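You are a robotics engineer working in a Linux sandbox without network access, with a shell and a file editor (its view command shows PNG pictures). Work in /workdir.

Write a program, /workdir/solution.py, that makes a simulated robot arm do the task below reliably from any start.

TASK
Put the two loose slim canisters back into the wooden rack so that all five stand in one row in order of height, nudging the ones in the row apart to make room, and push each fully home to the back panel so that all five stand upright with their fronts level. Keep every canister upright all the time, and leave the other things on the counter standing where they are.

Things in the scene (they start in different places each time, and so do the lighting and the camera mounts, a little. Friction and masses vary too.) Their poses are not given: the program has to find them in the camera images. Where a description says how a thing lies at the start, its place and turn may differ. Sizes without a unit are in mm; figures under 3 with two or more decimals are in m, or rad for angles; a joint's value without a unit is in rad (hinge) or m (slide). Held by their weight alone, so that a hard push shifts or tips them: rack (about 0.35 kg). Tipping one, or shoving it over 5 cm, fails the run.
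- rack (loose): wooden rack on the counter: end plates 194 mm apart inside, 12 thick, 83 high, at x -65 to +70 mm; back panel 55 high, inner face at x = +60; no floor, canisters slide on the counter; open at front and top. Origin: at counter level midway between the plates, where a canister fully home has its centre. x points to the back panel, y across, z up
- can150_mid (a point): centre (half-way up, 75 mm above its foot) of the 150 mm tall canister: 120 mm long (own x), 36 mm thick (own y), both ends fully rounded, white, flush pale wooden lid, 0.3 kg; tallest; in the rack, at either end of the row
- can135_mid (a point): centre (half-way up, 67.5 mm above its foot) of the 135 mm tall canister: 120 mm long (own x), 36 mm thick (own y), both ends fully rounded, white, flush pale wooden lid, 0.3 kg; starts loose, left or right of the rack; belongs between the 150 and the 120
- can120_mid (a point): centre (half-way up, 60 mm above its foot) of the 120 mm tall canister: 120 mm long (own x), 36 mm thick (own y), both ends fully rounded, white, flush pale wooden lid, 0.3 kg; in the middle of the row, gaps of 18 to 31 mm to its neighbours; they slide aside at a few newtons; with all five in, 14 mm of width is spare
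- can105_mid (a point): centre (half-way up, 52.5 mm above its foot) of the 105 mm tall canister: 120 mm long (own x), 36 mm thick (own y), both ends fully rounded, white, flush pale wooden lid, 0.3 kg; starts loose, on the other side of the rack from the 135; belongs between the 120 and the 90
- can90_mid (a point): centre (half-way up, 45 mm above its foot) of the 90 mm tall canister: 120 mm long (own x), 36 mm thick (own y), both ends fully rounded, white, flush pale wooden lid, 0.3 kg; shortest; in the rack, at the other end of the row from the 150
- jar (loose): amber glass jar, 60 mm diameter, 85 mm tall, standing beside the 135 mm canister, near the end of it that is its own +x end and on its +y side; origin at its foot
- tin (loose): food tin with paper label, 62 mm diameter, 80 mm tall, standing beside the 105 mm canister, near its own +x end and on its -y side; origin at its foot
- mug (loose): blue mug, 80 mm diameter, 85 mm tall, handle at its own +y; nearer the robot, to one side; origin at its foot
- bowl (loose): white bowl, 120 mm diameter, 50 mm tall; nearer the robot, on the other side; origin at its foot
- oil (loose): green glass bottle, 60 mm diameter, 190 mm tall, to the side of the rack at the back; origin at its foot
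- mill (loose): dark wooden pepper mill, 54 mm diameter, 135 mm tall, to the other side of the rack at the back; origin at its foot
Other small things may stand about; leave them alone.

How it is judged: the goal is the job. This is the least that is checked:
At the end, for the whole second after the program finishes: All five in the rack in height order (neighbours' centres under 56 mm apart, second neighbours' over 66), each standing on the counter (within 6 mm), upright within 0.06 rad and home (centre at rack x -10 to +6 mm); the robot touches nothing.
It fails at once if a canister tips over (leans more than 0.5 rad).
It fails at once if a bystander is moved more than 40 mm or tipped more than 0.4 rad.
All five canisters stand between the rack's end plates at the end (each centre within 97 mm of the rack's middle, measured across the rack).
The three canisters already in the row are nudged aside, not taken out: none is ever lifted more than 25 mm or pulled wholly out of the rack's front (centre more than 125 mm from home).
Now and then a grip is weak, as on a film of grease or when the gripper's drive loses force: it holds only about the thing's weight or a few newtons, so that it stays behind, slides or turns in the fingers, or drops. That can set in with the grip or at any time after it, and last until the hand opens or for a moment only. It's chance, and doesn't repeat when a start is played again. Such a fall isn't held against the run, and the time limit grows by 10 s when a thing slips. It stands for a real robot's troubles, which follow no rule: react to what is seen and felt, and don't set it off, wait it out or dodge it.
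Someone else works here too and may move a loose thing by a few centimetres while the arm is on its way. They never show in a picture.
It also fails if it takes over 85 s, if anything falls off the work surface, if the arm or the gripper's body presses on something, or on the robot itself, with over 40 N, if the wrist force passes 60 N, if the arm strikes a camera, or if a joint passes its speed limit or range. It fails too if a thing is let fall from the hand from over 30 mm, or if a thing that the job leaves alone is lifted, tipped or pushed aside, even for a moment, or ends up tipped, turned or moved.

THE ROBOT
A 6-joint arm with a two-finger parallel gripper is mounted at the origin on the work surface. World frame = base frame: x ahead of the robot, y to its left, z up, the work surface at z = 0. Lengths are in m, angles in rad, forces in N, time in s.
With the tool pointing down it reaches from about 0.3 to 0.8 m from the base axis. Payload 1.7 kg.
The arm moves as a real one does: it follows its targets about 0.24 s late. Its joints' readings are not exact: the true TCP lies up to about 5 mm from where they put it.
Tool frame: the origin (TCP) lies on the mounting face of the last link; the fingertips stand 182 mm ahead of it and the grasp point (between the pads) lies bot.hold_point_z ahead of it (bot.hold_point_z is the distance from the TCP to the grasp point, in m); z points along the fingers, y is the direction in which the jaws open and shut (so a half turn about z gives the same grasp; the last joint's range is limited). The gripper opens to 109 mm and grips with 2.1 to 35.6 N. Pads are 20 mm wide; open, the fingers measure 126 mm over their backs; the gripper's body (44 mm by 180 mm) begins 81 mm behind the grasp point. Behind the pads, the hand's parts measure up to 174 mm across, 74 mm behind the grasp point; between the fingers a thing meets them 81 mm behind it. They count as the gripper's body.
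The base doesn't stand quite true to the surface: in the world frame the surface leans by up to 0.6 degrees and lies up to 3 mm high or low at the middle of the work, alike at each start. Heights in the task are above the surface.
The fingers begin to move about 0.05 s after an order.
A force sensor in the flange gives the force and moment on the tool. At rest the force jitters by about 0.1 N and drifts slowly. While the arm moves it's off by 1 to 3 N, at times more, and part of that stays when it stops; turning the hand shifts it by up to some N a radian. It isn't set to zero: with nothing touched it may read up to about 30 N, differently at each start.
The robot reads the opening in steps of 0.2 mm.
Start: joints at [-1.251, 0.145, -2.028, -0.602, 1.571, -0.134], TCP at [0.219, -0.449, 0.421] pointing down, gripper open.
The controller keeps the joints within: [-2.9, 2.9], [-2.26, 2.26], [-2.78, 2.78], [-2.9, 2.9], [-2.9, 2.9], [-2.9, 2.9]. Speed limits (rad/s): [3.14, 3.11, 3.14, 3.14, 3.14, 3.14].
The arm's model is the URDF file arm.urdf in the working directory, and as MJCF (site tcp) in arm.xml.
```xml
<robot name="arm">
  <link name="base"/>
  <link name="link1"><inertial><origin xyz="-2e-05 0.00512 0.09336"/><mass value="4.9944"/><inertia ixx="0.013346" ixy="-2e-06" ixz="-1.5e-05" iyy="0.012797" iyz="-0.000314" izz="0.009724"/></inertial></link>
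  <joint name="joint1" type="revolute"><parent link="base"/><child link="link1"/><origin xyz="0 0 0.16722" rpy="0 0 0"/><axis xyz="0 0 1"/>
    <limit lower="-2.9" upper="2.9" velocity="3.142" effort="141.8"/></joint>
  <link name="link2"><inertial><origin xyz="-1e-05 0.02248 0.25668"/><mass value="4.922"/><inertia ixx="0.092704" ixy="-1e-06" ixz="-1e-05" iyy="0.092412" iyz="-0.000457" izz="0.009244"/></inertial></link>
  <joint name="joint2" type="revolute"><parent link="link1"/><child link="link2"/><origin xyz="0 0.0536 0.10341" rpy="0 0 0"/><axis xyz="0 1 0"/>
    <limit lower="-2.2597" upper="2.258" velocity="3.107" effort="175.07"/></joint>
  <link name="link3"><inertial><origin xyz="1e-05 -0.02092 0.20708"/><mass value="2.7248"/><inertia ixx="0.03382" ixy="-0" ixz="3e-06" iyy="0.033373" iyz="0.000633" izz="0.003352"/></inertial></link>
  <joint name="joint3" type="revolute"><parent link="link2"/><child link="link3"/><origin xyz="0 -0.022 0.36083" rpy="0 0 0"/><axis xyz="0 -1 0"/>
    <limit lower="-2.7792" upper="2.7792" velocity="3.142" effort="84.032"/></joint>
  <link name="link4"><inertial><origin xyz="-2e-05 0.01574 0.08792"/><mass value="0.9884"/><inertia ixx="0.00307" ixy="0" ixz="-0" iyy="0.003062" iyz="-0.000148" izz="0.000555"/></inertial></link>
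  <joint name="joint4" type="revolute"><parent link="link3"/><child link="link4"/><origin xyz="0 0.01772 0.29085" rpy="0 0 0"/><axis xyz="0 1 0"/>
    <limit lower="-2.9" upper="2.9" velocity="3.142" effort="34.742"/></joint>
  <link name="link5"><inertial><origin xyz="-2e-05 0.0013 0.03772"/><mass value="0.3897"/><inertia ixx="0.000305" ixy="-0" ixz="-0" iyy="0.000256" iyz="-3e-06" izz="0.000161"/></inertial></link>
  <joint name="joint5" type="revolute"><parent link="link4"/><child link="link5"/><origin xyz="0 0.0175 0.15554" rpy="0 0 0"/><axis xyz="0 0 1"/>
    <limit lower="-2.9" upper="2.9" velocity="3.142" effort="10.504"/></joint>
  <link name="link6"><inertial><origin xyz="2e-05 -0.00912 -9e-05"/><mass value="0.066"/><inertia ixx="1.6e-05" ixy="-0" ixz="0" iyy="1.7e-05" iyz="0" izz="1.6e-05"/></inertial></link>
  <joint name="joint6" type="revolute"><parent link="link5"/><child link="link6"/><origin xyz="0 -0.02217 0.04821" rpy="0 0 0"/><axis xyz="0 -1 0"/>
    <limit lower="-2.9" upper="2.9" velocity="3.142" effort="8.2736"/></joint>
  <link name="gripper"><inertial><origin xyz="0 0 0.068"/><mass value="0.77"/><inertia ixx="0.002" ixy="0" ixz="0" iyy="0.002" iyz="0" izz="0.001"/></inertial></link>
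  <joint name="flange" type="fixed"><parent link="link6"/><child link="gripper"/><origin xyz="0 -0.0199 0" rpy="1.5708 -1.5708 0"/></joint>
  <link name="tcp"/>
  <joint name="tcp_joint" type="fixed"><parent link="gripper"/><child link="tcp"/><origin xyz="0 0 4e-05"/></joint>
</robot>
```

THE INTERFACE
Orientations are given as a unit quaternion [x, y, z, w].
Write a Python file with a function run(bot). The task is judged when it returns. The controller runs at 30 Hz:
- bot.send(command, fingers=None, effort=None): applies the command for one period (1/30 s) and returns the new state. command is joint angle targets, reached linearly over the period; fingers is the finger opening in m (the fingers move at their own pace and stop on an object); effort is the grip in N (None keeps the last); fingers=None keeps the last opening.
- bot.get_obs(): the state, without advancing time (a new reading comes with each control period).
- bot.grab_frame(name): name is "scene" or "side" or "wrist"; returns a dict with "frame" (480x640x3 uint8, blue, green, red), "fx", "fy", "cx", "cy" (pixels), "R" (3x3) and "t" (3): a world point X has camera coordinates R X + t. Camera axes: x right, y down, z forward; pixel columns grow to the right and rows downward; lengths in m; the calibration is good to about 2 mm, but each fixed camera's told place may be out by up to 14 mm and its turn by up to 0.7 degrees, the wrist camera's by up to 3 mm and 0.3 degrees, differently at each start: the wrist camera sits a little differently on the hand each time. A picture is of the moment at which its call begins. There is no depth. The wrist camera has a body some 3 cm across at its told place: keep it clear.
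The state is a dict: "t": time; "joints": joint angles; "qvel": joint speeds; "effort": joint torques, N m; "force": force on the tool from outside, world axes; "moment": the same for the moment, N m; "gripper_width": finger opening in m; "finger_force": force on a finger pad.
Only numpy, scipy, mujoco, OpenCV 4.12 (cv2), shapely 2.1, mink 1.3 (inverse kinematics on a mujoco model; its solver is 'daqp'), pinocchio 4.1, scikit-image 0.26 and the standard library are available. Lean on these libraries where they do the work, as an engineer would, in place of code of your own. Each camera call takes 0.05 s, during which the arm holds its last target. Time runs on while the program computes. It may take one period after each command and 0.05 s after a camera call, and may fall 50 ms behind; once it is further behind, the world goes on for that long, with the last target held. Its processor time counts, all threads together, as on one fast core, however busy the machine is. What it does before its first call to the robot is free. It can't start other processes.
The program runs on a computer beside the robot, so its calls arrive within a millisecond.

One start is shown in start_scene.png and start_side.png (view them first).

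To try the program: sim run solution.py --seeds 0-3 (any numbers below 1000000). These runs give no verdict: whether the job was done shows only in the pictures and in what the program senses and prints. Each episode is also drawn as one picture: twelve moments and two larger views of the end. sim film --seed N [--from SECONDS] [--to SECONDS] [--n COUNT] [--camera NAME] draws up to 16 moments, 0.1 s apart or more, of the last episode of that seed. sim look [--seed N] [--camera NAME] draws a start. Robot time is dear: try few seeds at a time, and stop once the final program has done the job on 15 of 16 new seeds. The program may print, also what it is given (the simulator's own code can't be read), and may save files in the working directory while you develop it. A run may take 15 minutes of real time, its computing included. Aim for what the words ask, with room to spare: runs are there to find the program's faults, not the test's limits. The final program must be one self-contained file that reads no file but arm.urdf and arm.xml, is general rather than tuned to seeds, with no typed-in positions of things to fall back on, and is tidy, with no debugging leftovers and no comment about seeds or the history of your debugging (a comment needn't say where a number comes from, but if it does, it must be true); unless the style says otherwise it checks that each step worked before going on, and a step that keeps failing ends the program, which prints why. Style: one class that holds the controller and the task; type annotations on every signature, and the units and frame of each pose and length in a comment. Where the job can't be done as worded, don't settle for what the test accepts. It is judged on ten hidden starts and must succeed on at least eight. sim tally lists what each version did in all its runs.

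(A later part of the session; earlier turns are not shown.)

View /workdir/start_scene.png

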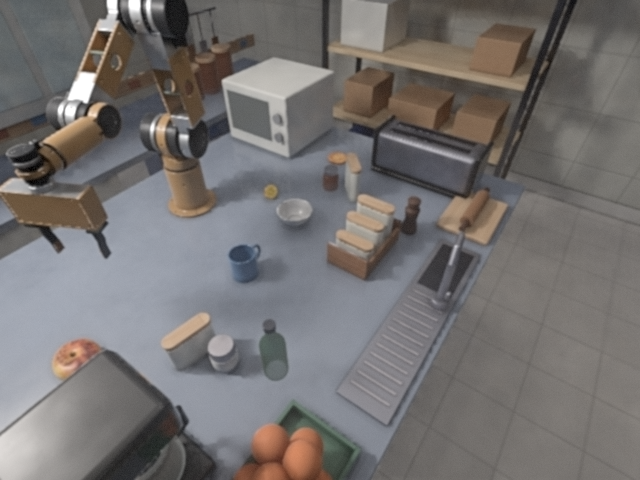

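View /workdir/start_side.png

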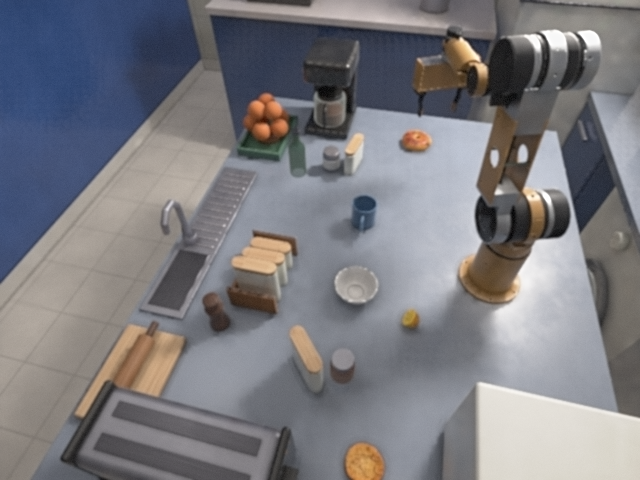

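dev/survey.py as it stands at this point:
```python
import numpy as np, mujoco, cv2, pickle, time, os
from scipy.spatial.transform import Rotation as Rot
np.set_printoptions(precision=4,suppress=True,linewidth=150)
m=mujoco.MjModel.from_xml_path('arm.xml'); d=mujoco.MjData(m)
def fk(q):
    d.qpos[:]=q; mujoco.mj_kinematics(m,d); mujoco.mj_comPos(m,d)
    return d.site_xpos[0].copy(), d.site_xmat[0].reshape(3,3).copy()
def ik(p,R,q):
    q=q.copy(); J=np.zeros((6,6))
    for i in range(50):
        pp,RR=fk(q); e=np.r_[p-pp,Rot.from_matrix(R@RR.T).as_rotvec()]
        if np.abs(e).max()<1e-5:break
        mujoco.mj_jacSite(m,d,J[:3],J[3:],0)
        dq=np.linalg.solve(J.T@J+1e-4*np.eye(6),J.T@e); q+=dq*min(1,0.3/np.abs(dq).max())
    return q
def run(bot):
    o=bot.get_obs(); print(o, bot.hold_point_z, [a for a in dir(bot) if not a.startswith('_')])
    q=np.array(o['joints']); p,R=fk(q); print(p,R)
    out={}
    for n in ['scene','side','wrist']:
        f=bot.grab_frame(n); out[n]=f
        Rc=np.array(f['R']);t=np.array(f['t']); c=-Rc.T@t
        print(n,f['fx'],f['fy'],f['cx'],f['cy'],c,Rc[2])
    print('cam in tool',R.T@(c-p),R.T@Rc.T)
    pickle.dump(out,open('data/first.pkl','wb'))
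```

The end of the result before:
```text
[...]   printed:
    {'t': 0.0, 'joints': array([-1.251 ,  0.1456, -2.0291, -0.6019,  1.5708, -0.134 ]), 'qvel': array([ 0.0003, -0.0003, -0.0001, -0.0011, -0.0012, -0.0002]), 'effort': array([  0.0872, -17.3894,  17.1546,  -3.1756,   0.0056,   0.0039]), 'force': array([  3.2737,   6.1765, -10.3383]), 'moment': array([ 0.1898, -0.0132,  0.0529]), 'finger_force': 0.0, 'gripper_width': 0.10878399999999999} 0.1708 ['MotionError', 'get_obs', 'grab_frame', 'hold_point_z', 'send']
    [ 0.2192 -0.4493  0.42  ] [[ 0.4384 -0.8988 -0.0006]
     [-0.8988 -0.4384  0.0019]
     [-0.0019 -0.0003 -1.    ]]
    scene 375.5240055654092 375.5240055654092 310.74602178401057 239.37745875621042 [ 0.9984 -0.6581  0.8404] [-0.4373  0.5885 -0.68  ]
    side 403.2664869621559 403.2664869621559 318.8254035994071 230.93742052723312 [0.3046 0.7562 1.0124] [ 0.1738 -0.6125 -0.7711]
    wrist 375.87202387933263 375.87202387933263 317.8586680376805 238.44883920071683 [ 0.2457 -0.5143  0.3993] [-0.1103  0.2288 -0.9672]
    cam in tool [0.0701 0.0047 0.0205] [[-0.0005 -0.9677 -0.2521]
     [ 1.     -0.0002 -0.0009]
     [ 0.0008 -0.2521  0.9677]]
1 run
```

```bash
cd /workdir; python - <<'E'
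s=open('dev/survey.py').read()
s=s[:s.index('def run')]+'''
def down(yaw): return Rot.from_euler('z',yaw).as_matrix()@np.diag([1,-1,-1.])
def run(bot):
    o=bot.get_obs(); q=np.array(o['joints']); out=[]
    for n in ['scene','side']:
        f=bot.grab_frame(n); f['name']=n; out.append(f)
    for az,r,z in [(-0.62,0.55,0.48),(0,0.55,0.48),(0.62,0.55,0.48)]:
        qt=ik(np.array([r*np.cos(az),r*np.sin(az),z]),down(az),q)
        N=42
        for i in range(1,N+1):
            s=i/N; s=s*s*(3-2*s); bot.send(q+(qt-q)*s)
        q=qt
        for i in range(15): o=bot.send(q)
        f=bot.grab_frame('wrist'); f['name']='wrist'; f['q']=o['joints']; out.append(f)
        print(q,o['joints']-q,o['force'])
    pickle.dump(out,open('data/sv_%d.pkl'%int(o['force'][0]*1e4%1e6),'wb'))
    print('file',int(o['force'][0]*1e4%1e6))
'''
open('dev/survey.py','w').write(s)
E
time sim run dev/survey.py --seeds 0-7; ls data
```

```text
seed 0: ran (7.25 s)
  peaks (forces smoothed over 0.04 s; joint_speed as a share of its limit): {'wrist_N': 0.67, 'joint_speed': 0.2}
  printed:
    [-0.7418  0.1952 -1.7358 -0.3601  1.5708 -0.1218] [-0.0018 -0.0002 -0.0008 -0.0006  0.     -0.0002] [ -1.7228   5.7174 -10.4244]
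    [-0.1218  0.1952 -1.7358 -0.3602  1.5708 -0.1218] [-0.0021  0.      0.     -0.      0.     -0.    ] [ -6.7531   2.3258 -10.5344]
    [ 0.4982  0.1952 -1.7358 -0.3602  1.5708 -0.1218] [-0.0022  0.      0.0001 -0.      0.     -0.    ] [ -8.4621  -3.6843 -10.249 ]
    file 915378
seed 1: ran (7.25 s)
  peaks (forces smoothed over 0.04 s; joint_speed as a share of its limit): {'wrist_N': 0.67, 'joint_speed': 0.2}
  printed:
    [-0.7418  0.1952 -1.7358 -0.3601  1.5708 -0.1218] [-0.0018 -0.0002 -0.0008 -0.0006  0.     -0.0002] [ 2.9484 -3.4759 -2.5431]
    [-0.1218  0.1952 -1.7358 -0.3602  1.5708 -0.1218] [-0.0021  0.      0.     -0.      0.     -0.    ] [ 3.4531  0.4732 -2.79  ]
    [ 0.4982  0.1952 -1.7358 -0.3602  1.5708 -0.1218] [-0.0021  0.      0.     -0.      0.     -0.    ] [ 1.5167  4.3394 -2.6288]
    file 15167
seed 2: ran (7.25 s)
  peaks (forces smoothed over 0.04 s; joint_speed as a share of its limit): {'wrist_N': 0.67, 'joint_speed': 0.2}
  printed:
    [-0.7418  0.1952 -1.7358 -0.3601  1.5708 -0.1218] [-0.0018 -0.0002 -0.0008 -0.0006  0.     -0.0002] [-0.1385 -1.0732 -9.3334]
    [-0.1218  0.1952 -1.7358 -0.3602  1.5708 -0.1218] [-0.0021  0.      0.     -0.     -0.     -0.    ] [-0.3691  0.1559 -8.5126]
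    [ 0.4982  0.1952 -1.7358 -0.3602  1.5708 -0.1218] [-0.0021  0.      0.0001 -0.      0.     -0.    ] [-1.6648  0.9745 -8.7497]
    file 983352
seed 3: ran (7.25 s)
  peaks (forces smoothed over 0.04 s; joint_speed as a share of its limit): {'wrist_N': 0.67, 'joint_speed': 0.2}
  printed:
    [-0.7418  0.1952 -1.7358 -0.3601  1.5708 -0.1218] [-0.0018 -0.0002 -0.0008 -0.0006  0.     -0.0002] [1.8764 0.0443 0.1523]
    [-0.1218  0.1952 -1.7358 -0.3602  1.5708 -0.1218] [-0.0021  0.      0.0001 -0.      0.     -0.    ] [ 1.1201  0.2243 -0.012 ]
    [ 0.4982  0.1952 -1.7358 -0.3602  1.5708 -0.1218] [-0.0021  0.      0.     -0.      0.     -0.    ] [-0.3253 -0.3643  0.016 ]
    file 996747
seed 4: ran (7.25 s)
  peaks (forces smoothed over 0.04 s; joint_speed as a share of its limit): {'wrist_N': 0.67, 'joint_speed': 0.2}
  printed:
    [-0.7418  0.1952 -1.7358 -0.3601  1.5708 -0.1218] [-0.0018 -0.0002 -0.0008 -0.0006 -0.     -0.0002] [-5.5928 -2.1978 -2.2418]
    [-0.1218  0.1952 -1.7358 -0.3602  1.5708 -0.1218] [-0.0021  0.      0.     -0.      0.     -0.    ] [-2.6959 -2.6677 -2.3307]
    [ 0.4982  0.1952 -1.7358 -0.3602  1.5708 -0.1218] [-0.0021  0.0001  0.     -0.      0.     -0.    ] [ 0.3282 -1.7358 -1.9995]
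    file 3281
seed 5: ran (7.25 s)
  peaks (forces smoothed over 0.04 s; joint_speed as a share of its limit): {'wrist_N': 0.67, 'joint_speed': 0.2}
  printed:
    [-0.7418  0.1952 -1.7358 -0.3601  1.5708 -0.1218] [-0.0018 -0.0002 -0.0008 -0.0006 -0.     -0.0002] [-0.3396 -8.6021 -1.5483]
    [-0.1218  0.1952 -1.7358 -0.3602  1.5708 -0.1218] [-0.0022  0.      0.     -0.      0.     -0.    ] [ -1.6054 -10.8663  -1.4466]
    [ 0.4982  0.1952 -1.7358 -0.3602  1.5708 -0.1218] [-0.0021  0.      0.0001 -0.      0.     -0.    ] [ -0.5015 -13.2403  -1.4581]
    file 994984
seed 6: ran (7.25 s)
  peaks (forces smoothed over 0.04 s; joint_speed as a share of its limit): {'wrist_N': 0.67, 'joint_speed': 0.2}
  printed:
    [-0.7418  0.1952 -1.7358 -0.3601  1.5708 -0.1218] [-0.0018 -0.0002 -0.0008 -0.0006  0.     -0.0002] [-6.2762  8.6321  0.95  ]
    [-0.1218  0.1952 -1.7358 -0.3602  1.5708 -0.1218] [-0.0021  0.      0.0001 -0.      0.     -0.    ] [-9.4252  7.2363  0.6115]
    [ 0.4982  0.1952 -1.7358 -0.3602  1.5708 -0.1218] [-0.0021  0.      0.     -0.      0.     -0.    ] [-11.0718   4.2108   0.6858]
    file 889282
seed 7: ran (7.25 s)
  peaks (forces smoothed over 0.04 s; joint_speed as a share of its limit): {'wrist_N': 0.67, 'joint_speed': 0.2}
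  printed:
    [-0.7418  0.1952 -1.7358 -0.3601  1.5708 -0.1218] [-0.0018 -0.0002 -0.0008 -0.0006  0.     -0.0002] [ 0.7538 -4.692   0.4652]
    [-0.1218  0.1952 -1.7358 -0.3602  1.5708 -0.1218] [-0.0021  0.      0.     -0.      0.     -0.    ] [-1.6964 -4.2594  0.6565]
    [ 0.4982  0.1952 -1.7358 -0.3602  1.5708 -0.1218] [-0.0022  0.      0.0001 -0.      0.     -0.    ] [-3.4471 -4.8146  0.6685]
    file 965528
seed 0 drawn, picture: /workdir/pics/film_9_0.png
seed 1 drawn, picture: /workdir/pics/film_9_1.png
seed 2 drawn, picture: /workdir/pics/film_9_2.png
seed 3 drawn, picture: /workdir/pics/film_9_3.png
seed 4 drawn, picture: /workdir/pics/film_9_4.png
seed 5 drawn, picture: /workdir/pics/film_9_5.png
seed 6 drawn, picture: /workdir/pics/film_9_6.png
seed 7 drawn, picture: /workdir/pics/film_9_7.png
8 run
first.pkl
sv_15167.pkl
sv_3281.pkl
sv_889282.pkl
sv_915378.pkl
sv_965528.pkl
sv_983352.pkl
sv_994984.pkl
sv_996747.pkl

real	0m50.065s
user	0m0.050s
sys	0m0.020s
```

```bash
cd /workdir; i=0; for f in 915378 15167 983352 996747 3281 994984 889282 965528; do mv data/sv_$f.pkl data/s$i.pkl; i=$((i+1)); done; python -c "
import cv2,numpy as np,pickle
for k in range(2):
  rows=[np.hstack([f['frame'] for f in pickle.load(open(f'data/s{i}.pkl','rb'))[2:][::-1]]) for i in range(4*k,4*k+4)]
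  cv2.imwrite(f'm{k}.png',np.vstack(rows))
"
```

View /workdir/m0.png

View /workdir/m1.png

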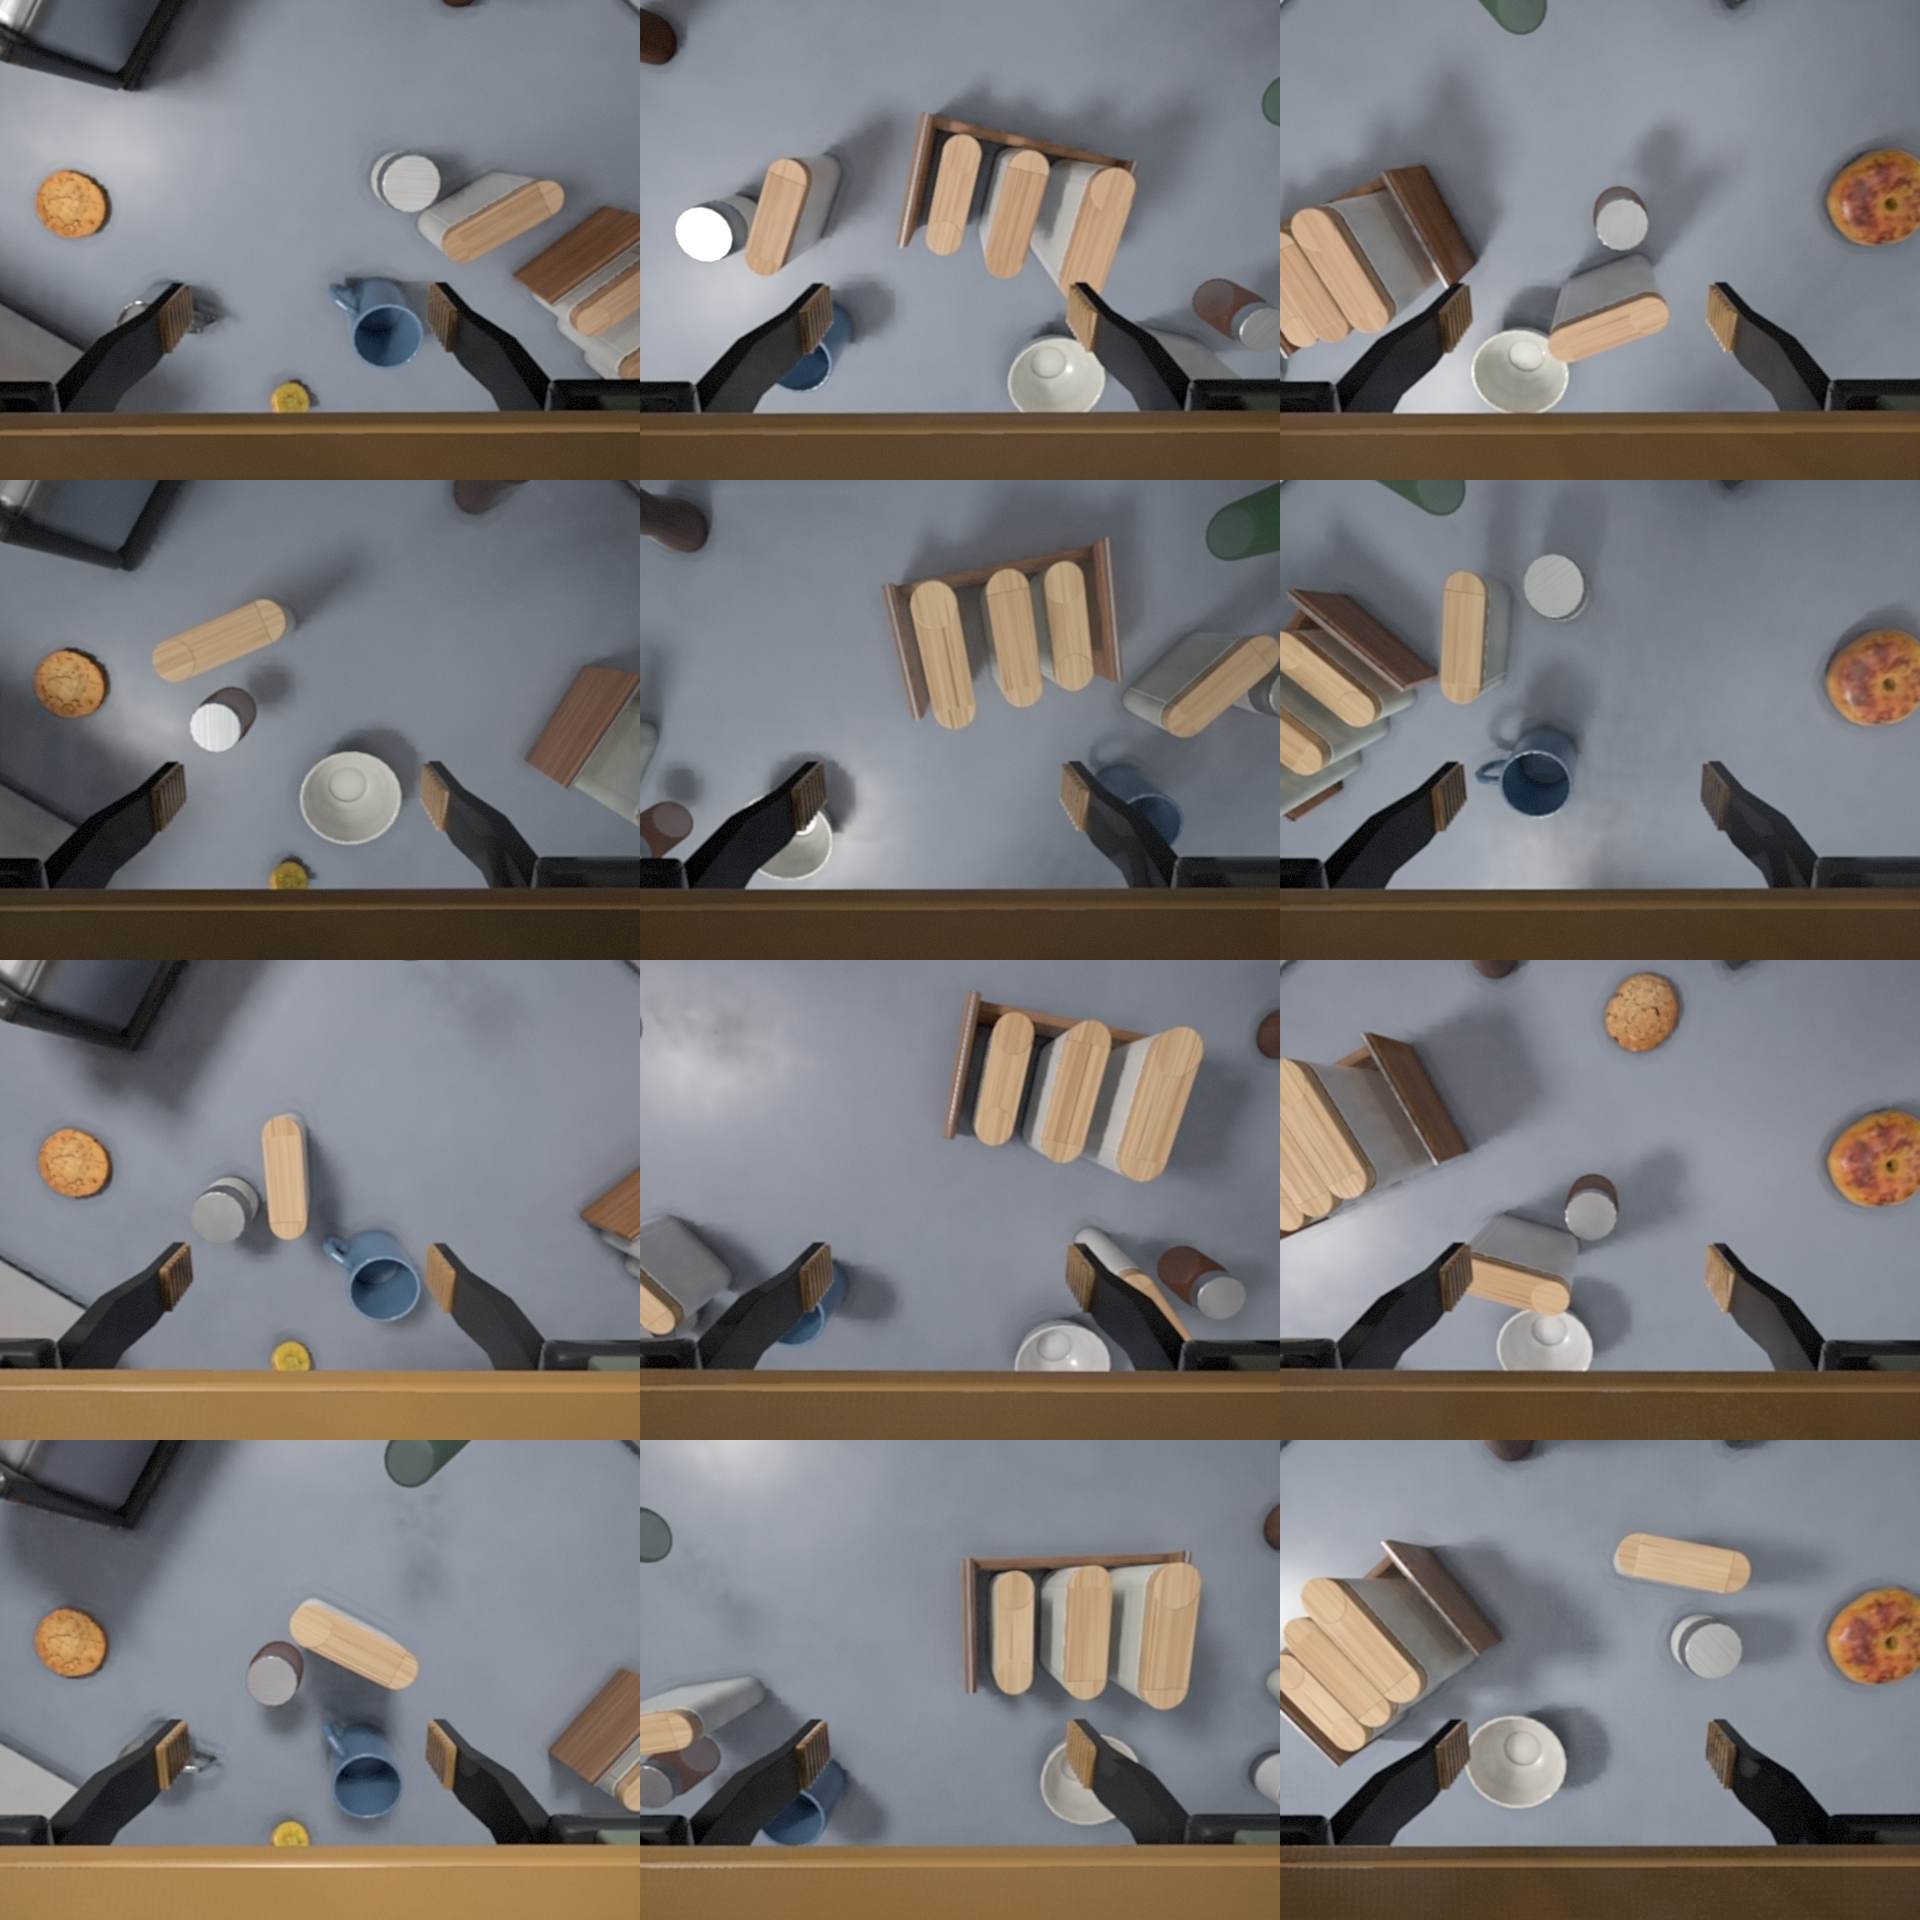

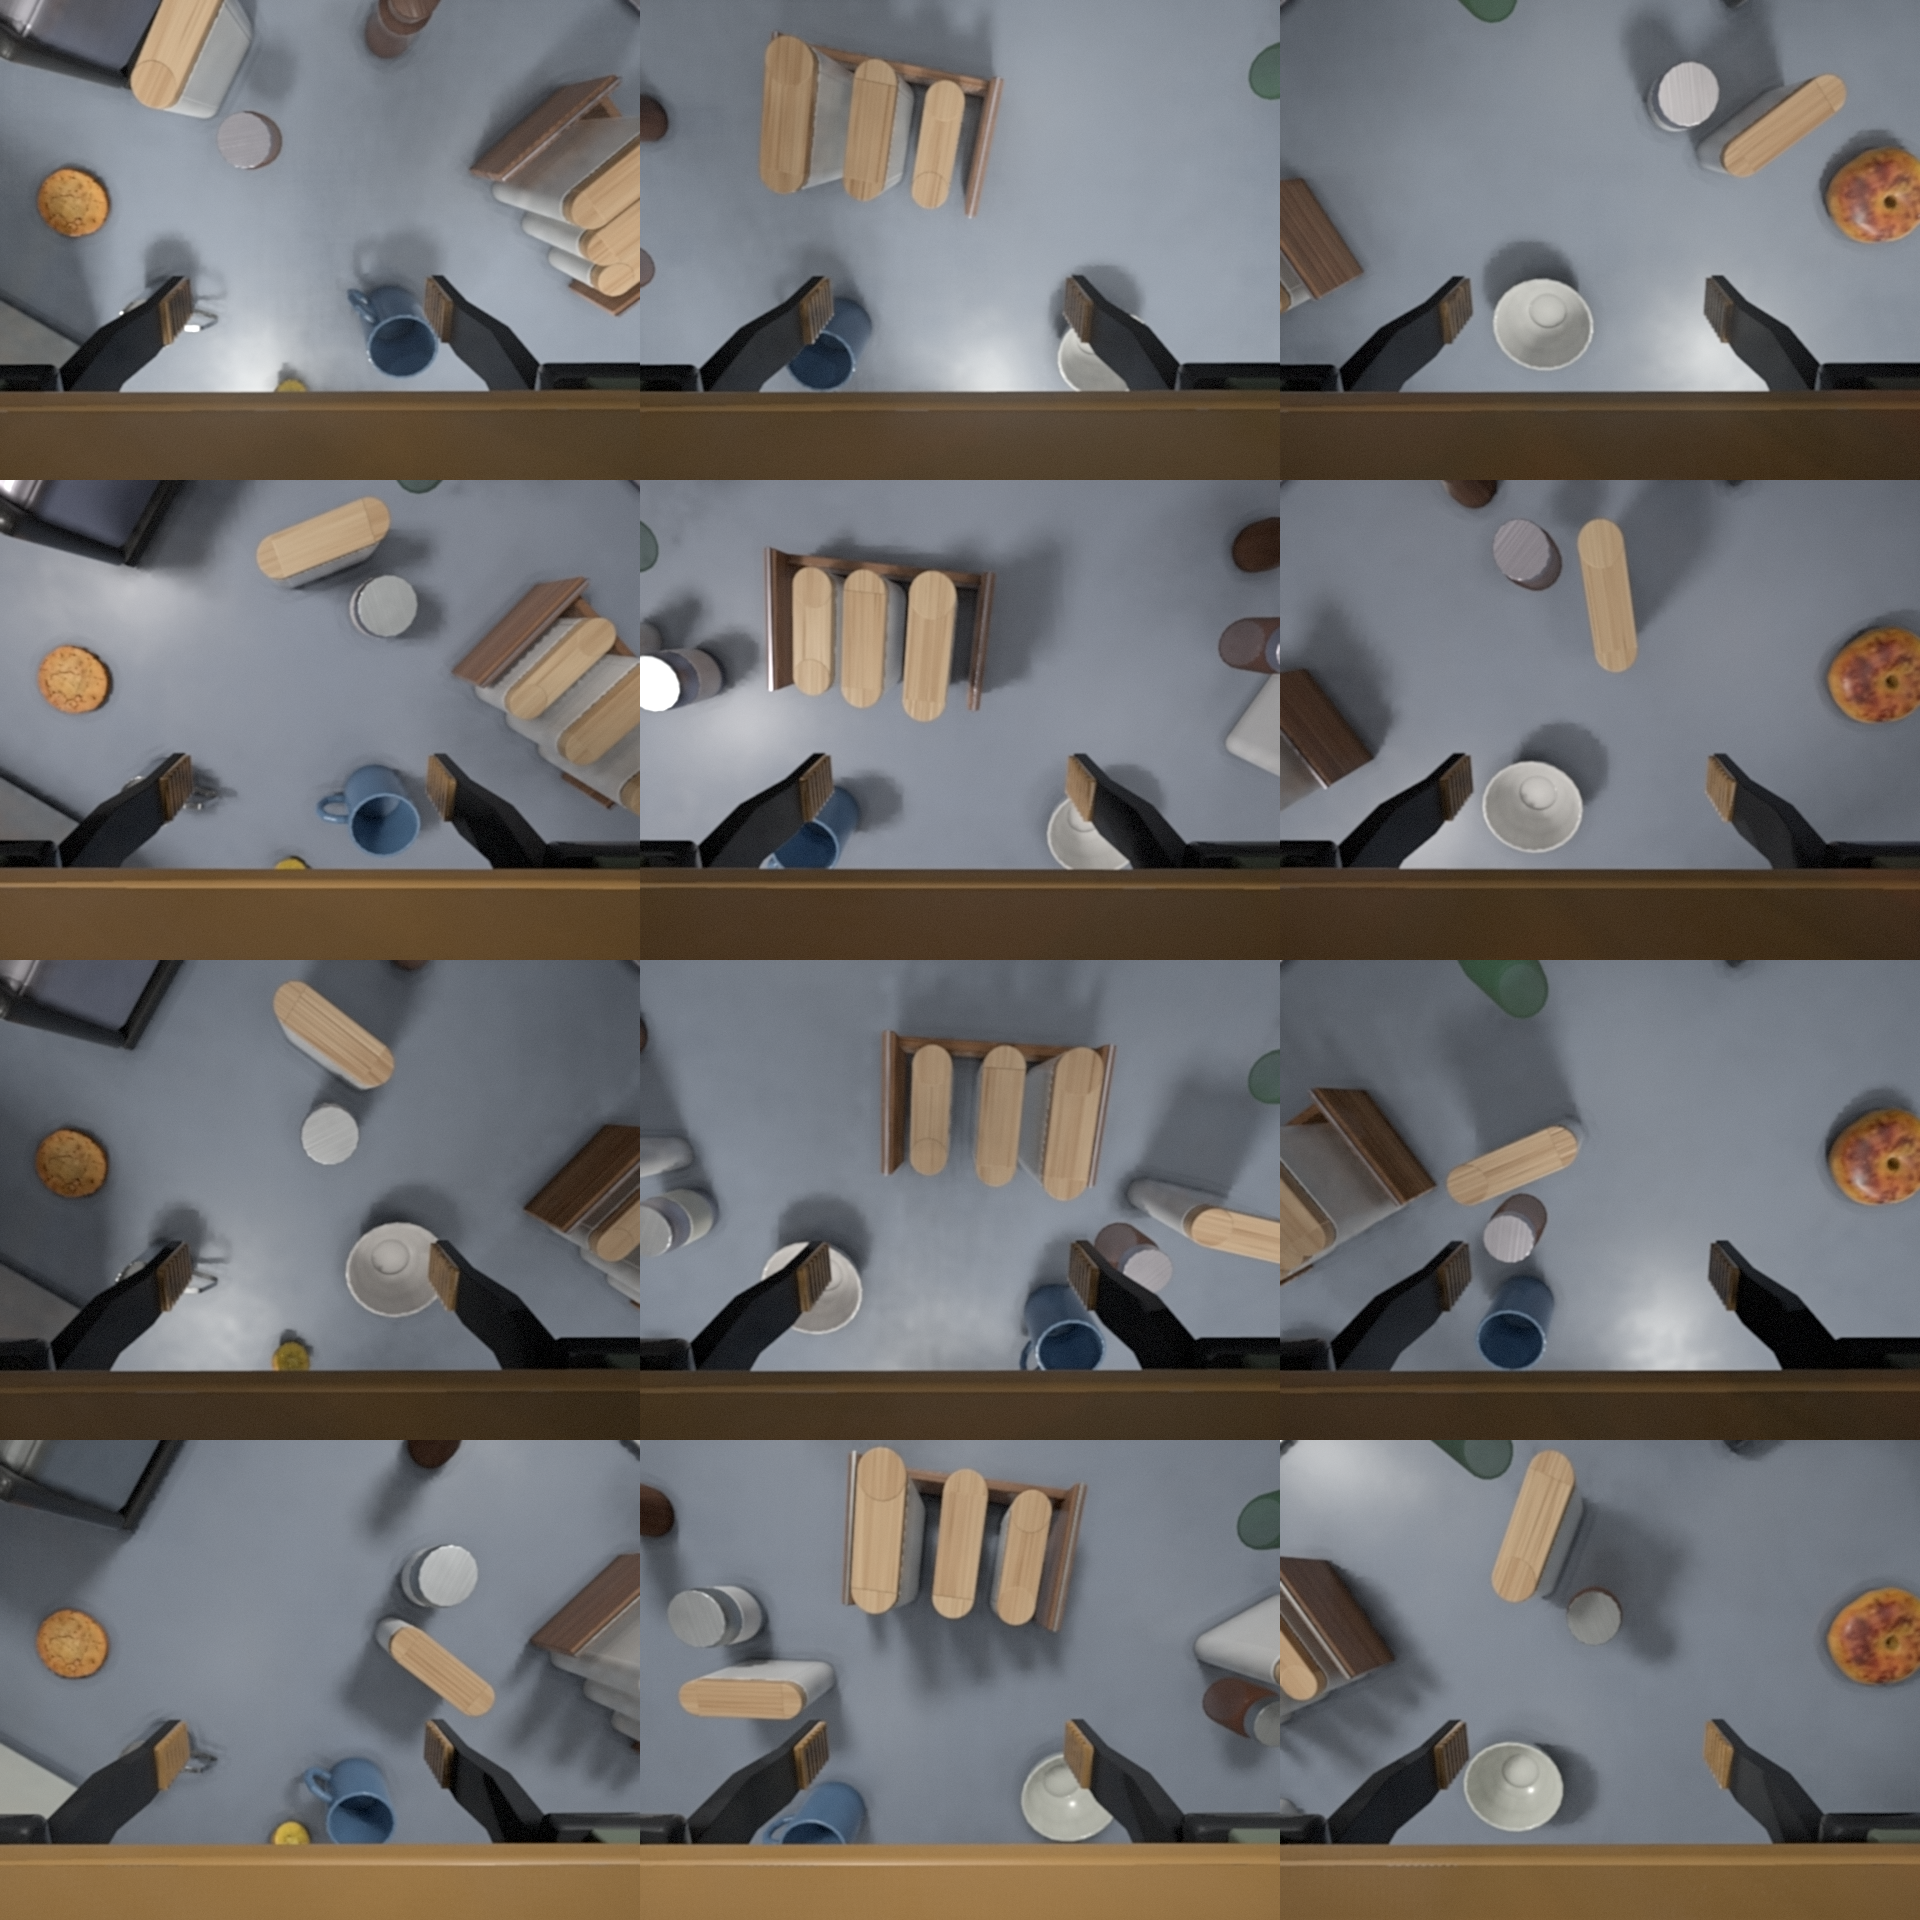

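```bash
cd /workdir; cat > dev/ortho.py <<'E'
import cv2,numpy as np,pickle
def ortho(f,z,res=0.001,x0=0.15,x1=0.85,y0=-0.55,y1=0.55):
    K=np.array([[f['fx'],0,f['cx']],[0,f['fy'],f['cy']],[0,0,1]]);R=np.array(f['R']);t=np.array(f['t'])
    A=np.array([[0,-res,x1],[-res,0,y1],[0,0,z]])
    H=K@(R@A+np.outer(t,[0,0,1]))
    return cv2.warpPerspective(f['frame'],H,(int((y1-y0)/res),int((x1-x0)/res)),flags=cv2.INTER_LINEAR|cv2.WARP_INVERSE_MAP)
if __name__=='__main__':
  ims=[]
  for i in range(8):
    F=pickle.load(open(f'data/s{i}.pkl','rb'))
    o=[ortho(f,0.04,0.00125) for f in F[2:]]
    W=o[0].shape[1]; im=o[1].copy(); im[:,:int(W*.3)]=o[2][:,:int(W*.3)]; im[:,int(W*.7):]=o[0][:,int(W*.7):]
    for k in range(0,W,80): cv2.line(im,(k+40,0),(k+40,2000),(0,255,255),1)
    for k in range(0,W,80): cv2.line(im,(0,k+40),(2000,k+40),(0,255,255),1)
    ims.append(im)
  cv2.imwrite('m.png',np.vstack([np.hstack(ims[i:i+2]) for i in range(0,8,2)]))
E
python dev/ortho.py
python -c "
import cv2,numpy as np,pickle
f=pickle.load(open('data/s0.pkl','rb'))[3]['frame']
g=pickle.load(open('data/s4.pkl','rb'))[3]['frame']
cv2.imwrite('m1.png',np.vstack([cv2.resize(f[100:340,80:520],None,fx=3.5,fy=3.5,interpolation=cv2.INTER_CUBIC),cv2.resize(g[10:250,80:520],None,fx=3.5,fy=3.5,interpolation=cv2.INTER_CUBIC)]))"
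```

View /workdir/m.png

View /workdir/m1.png

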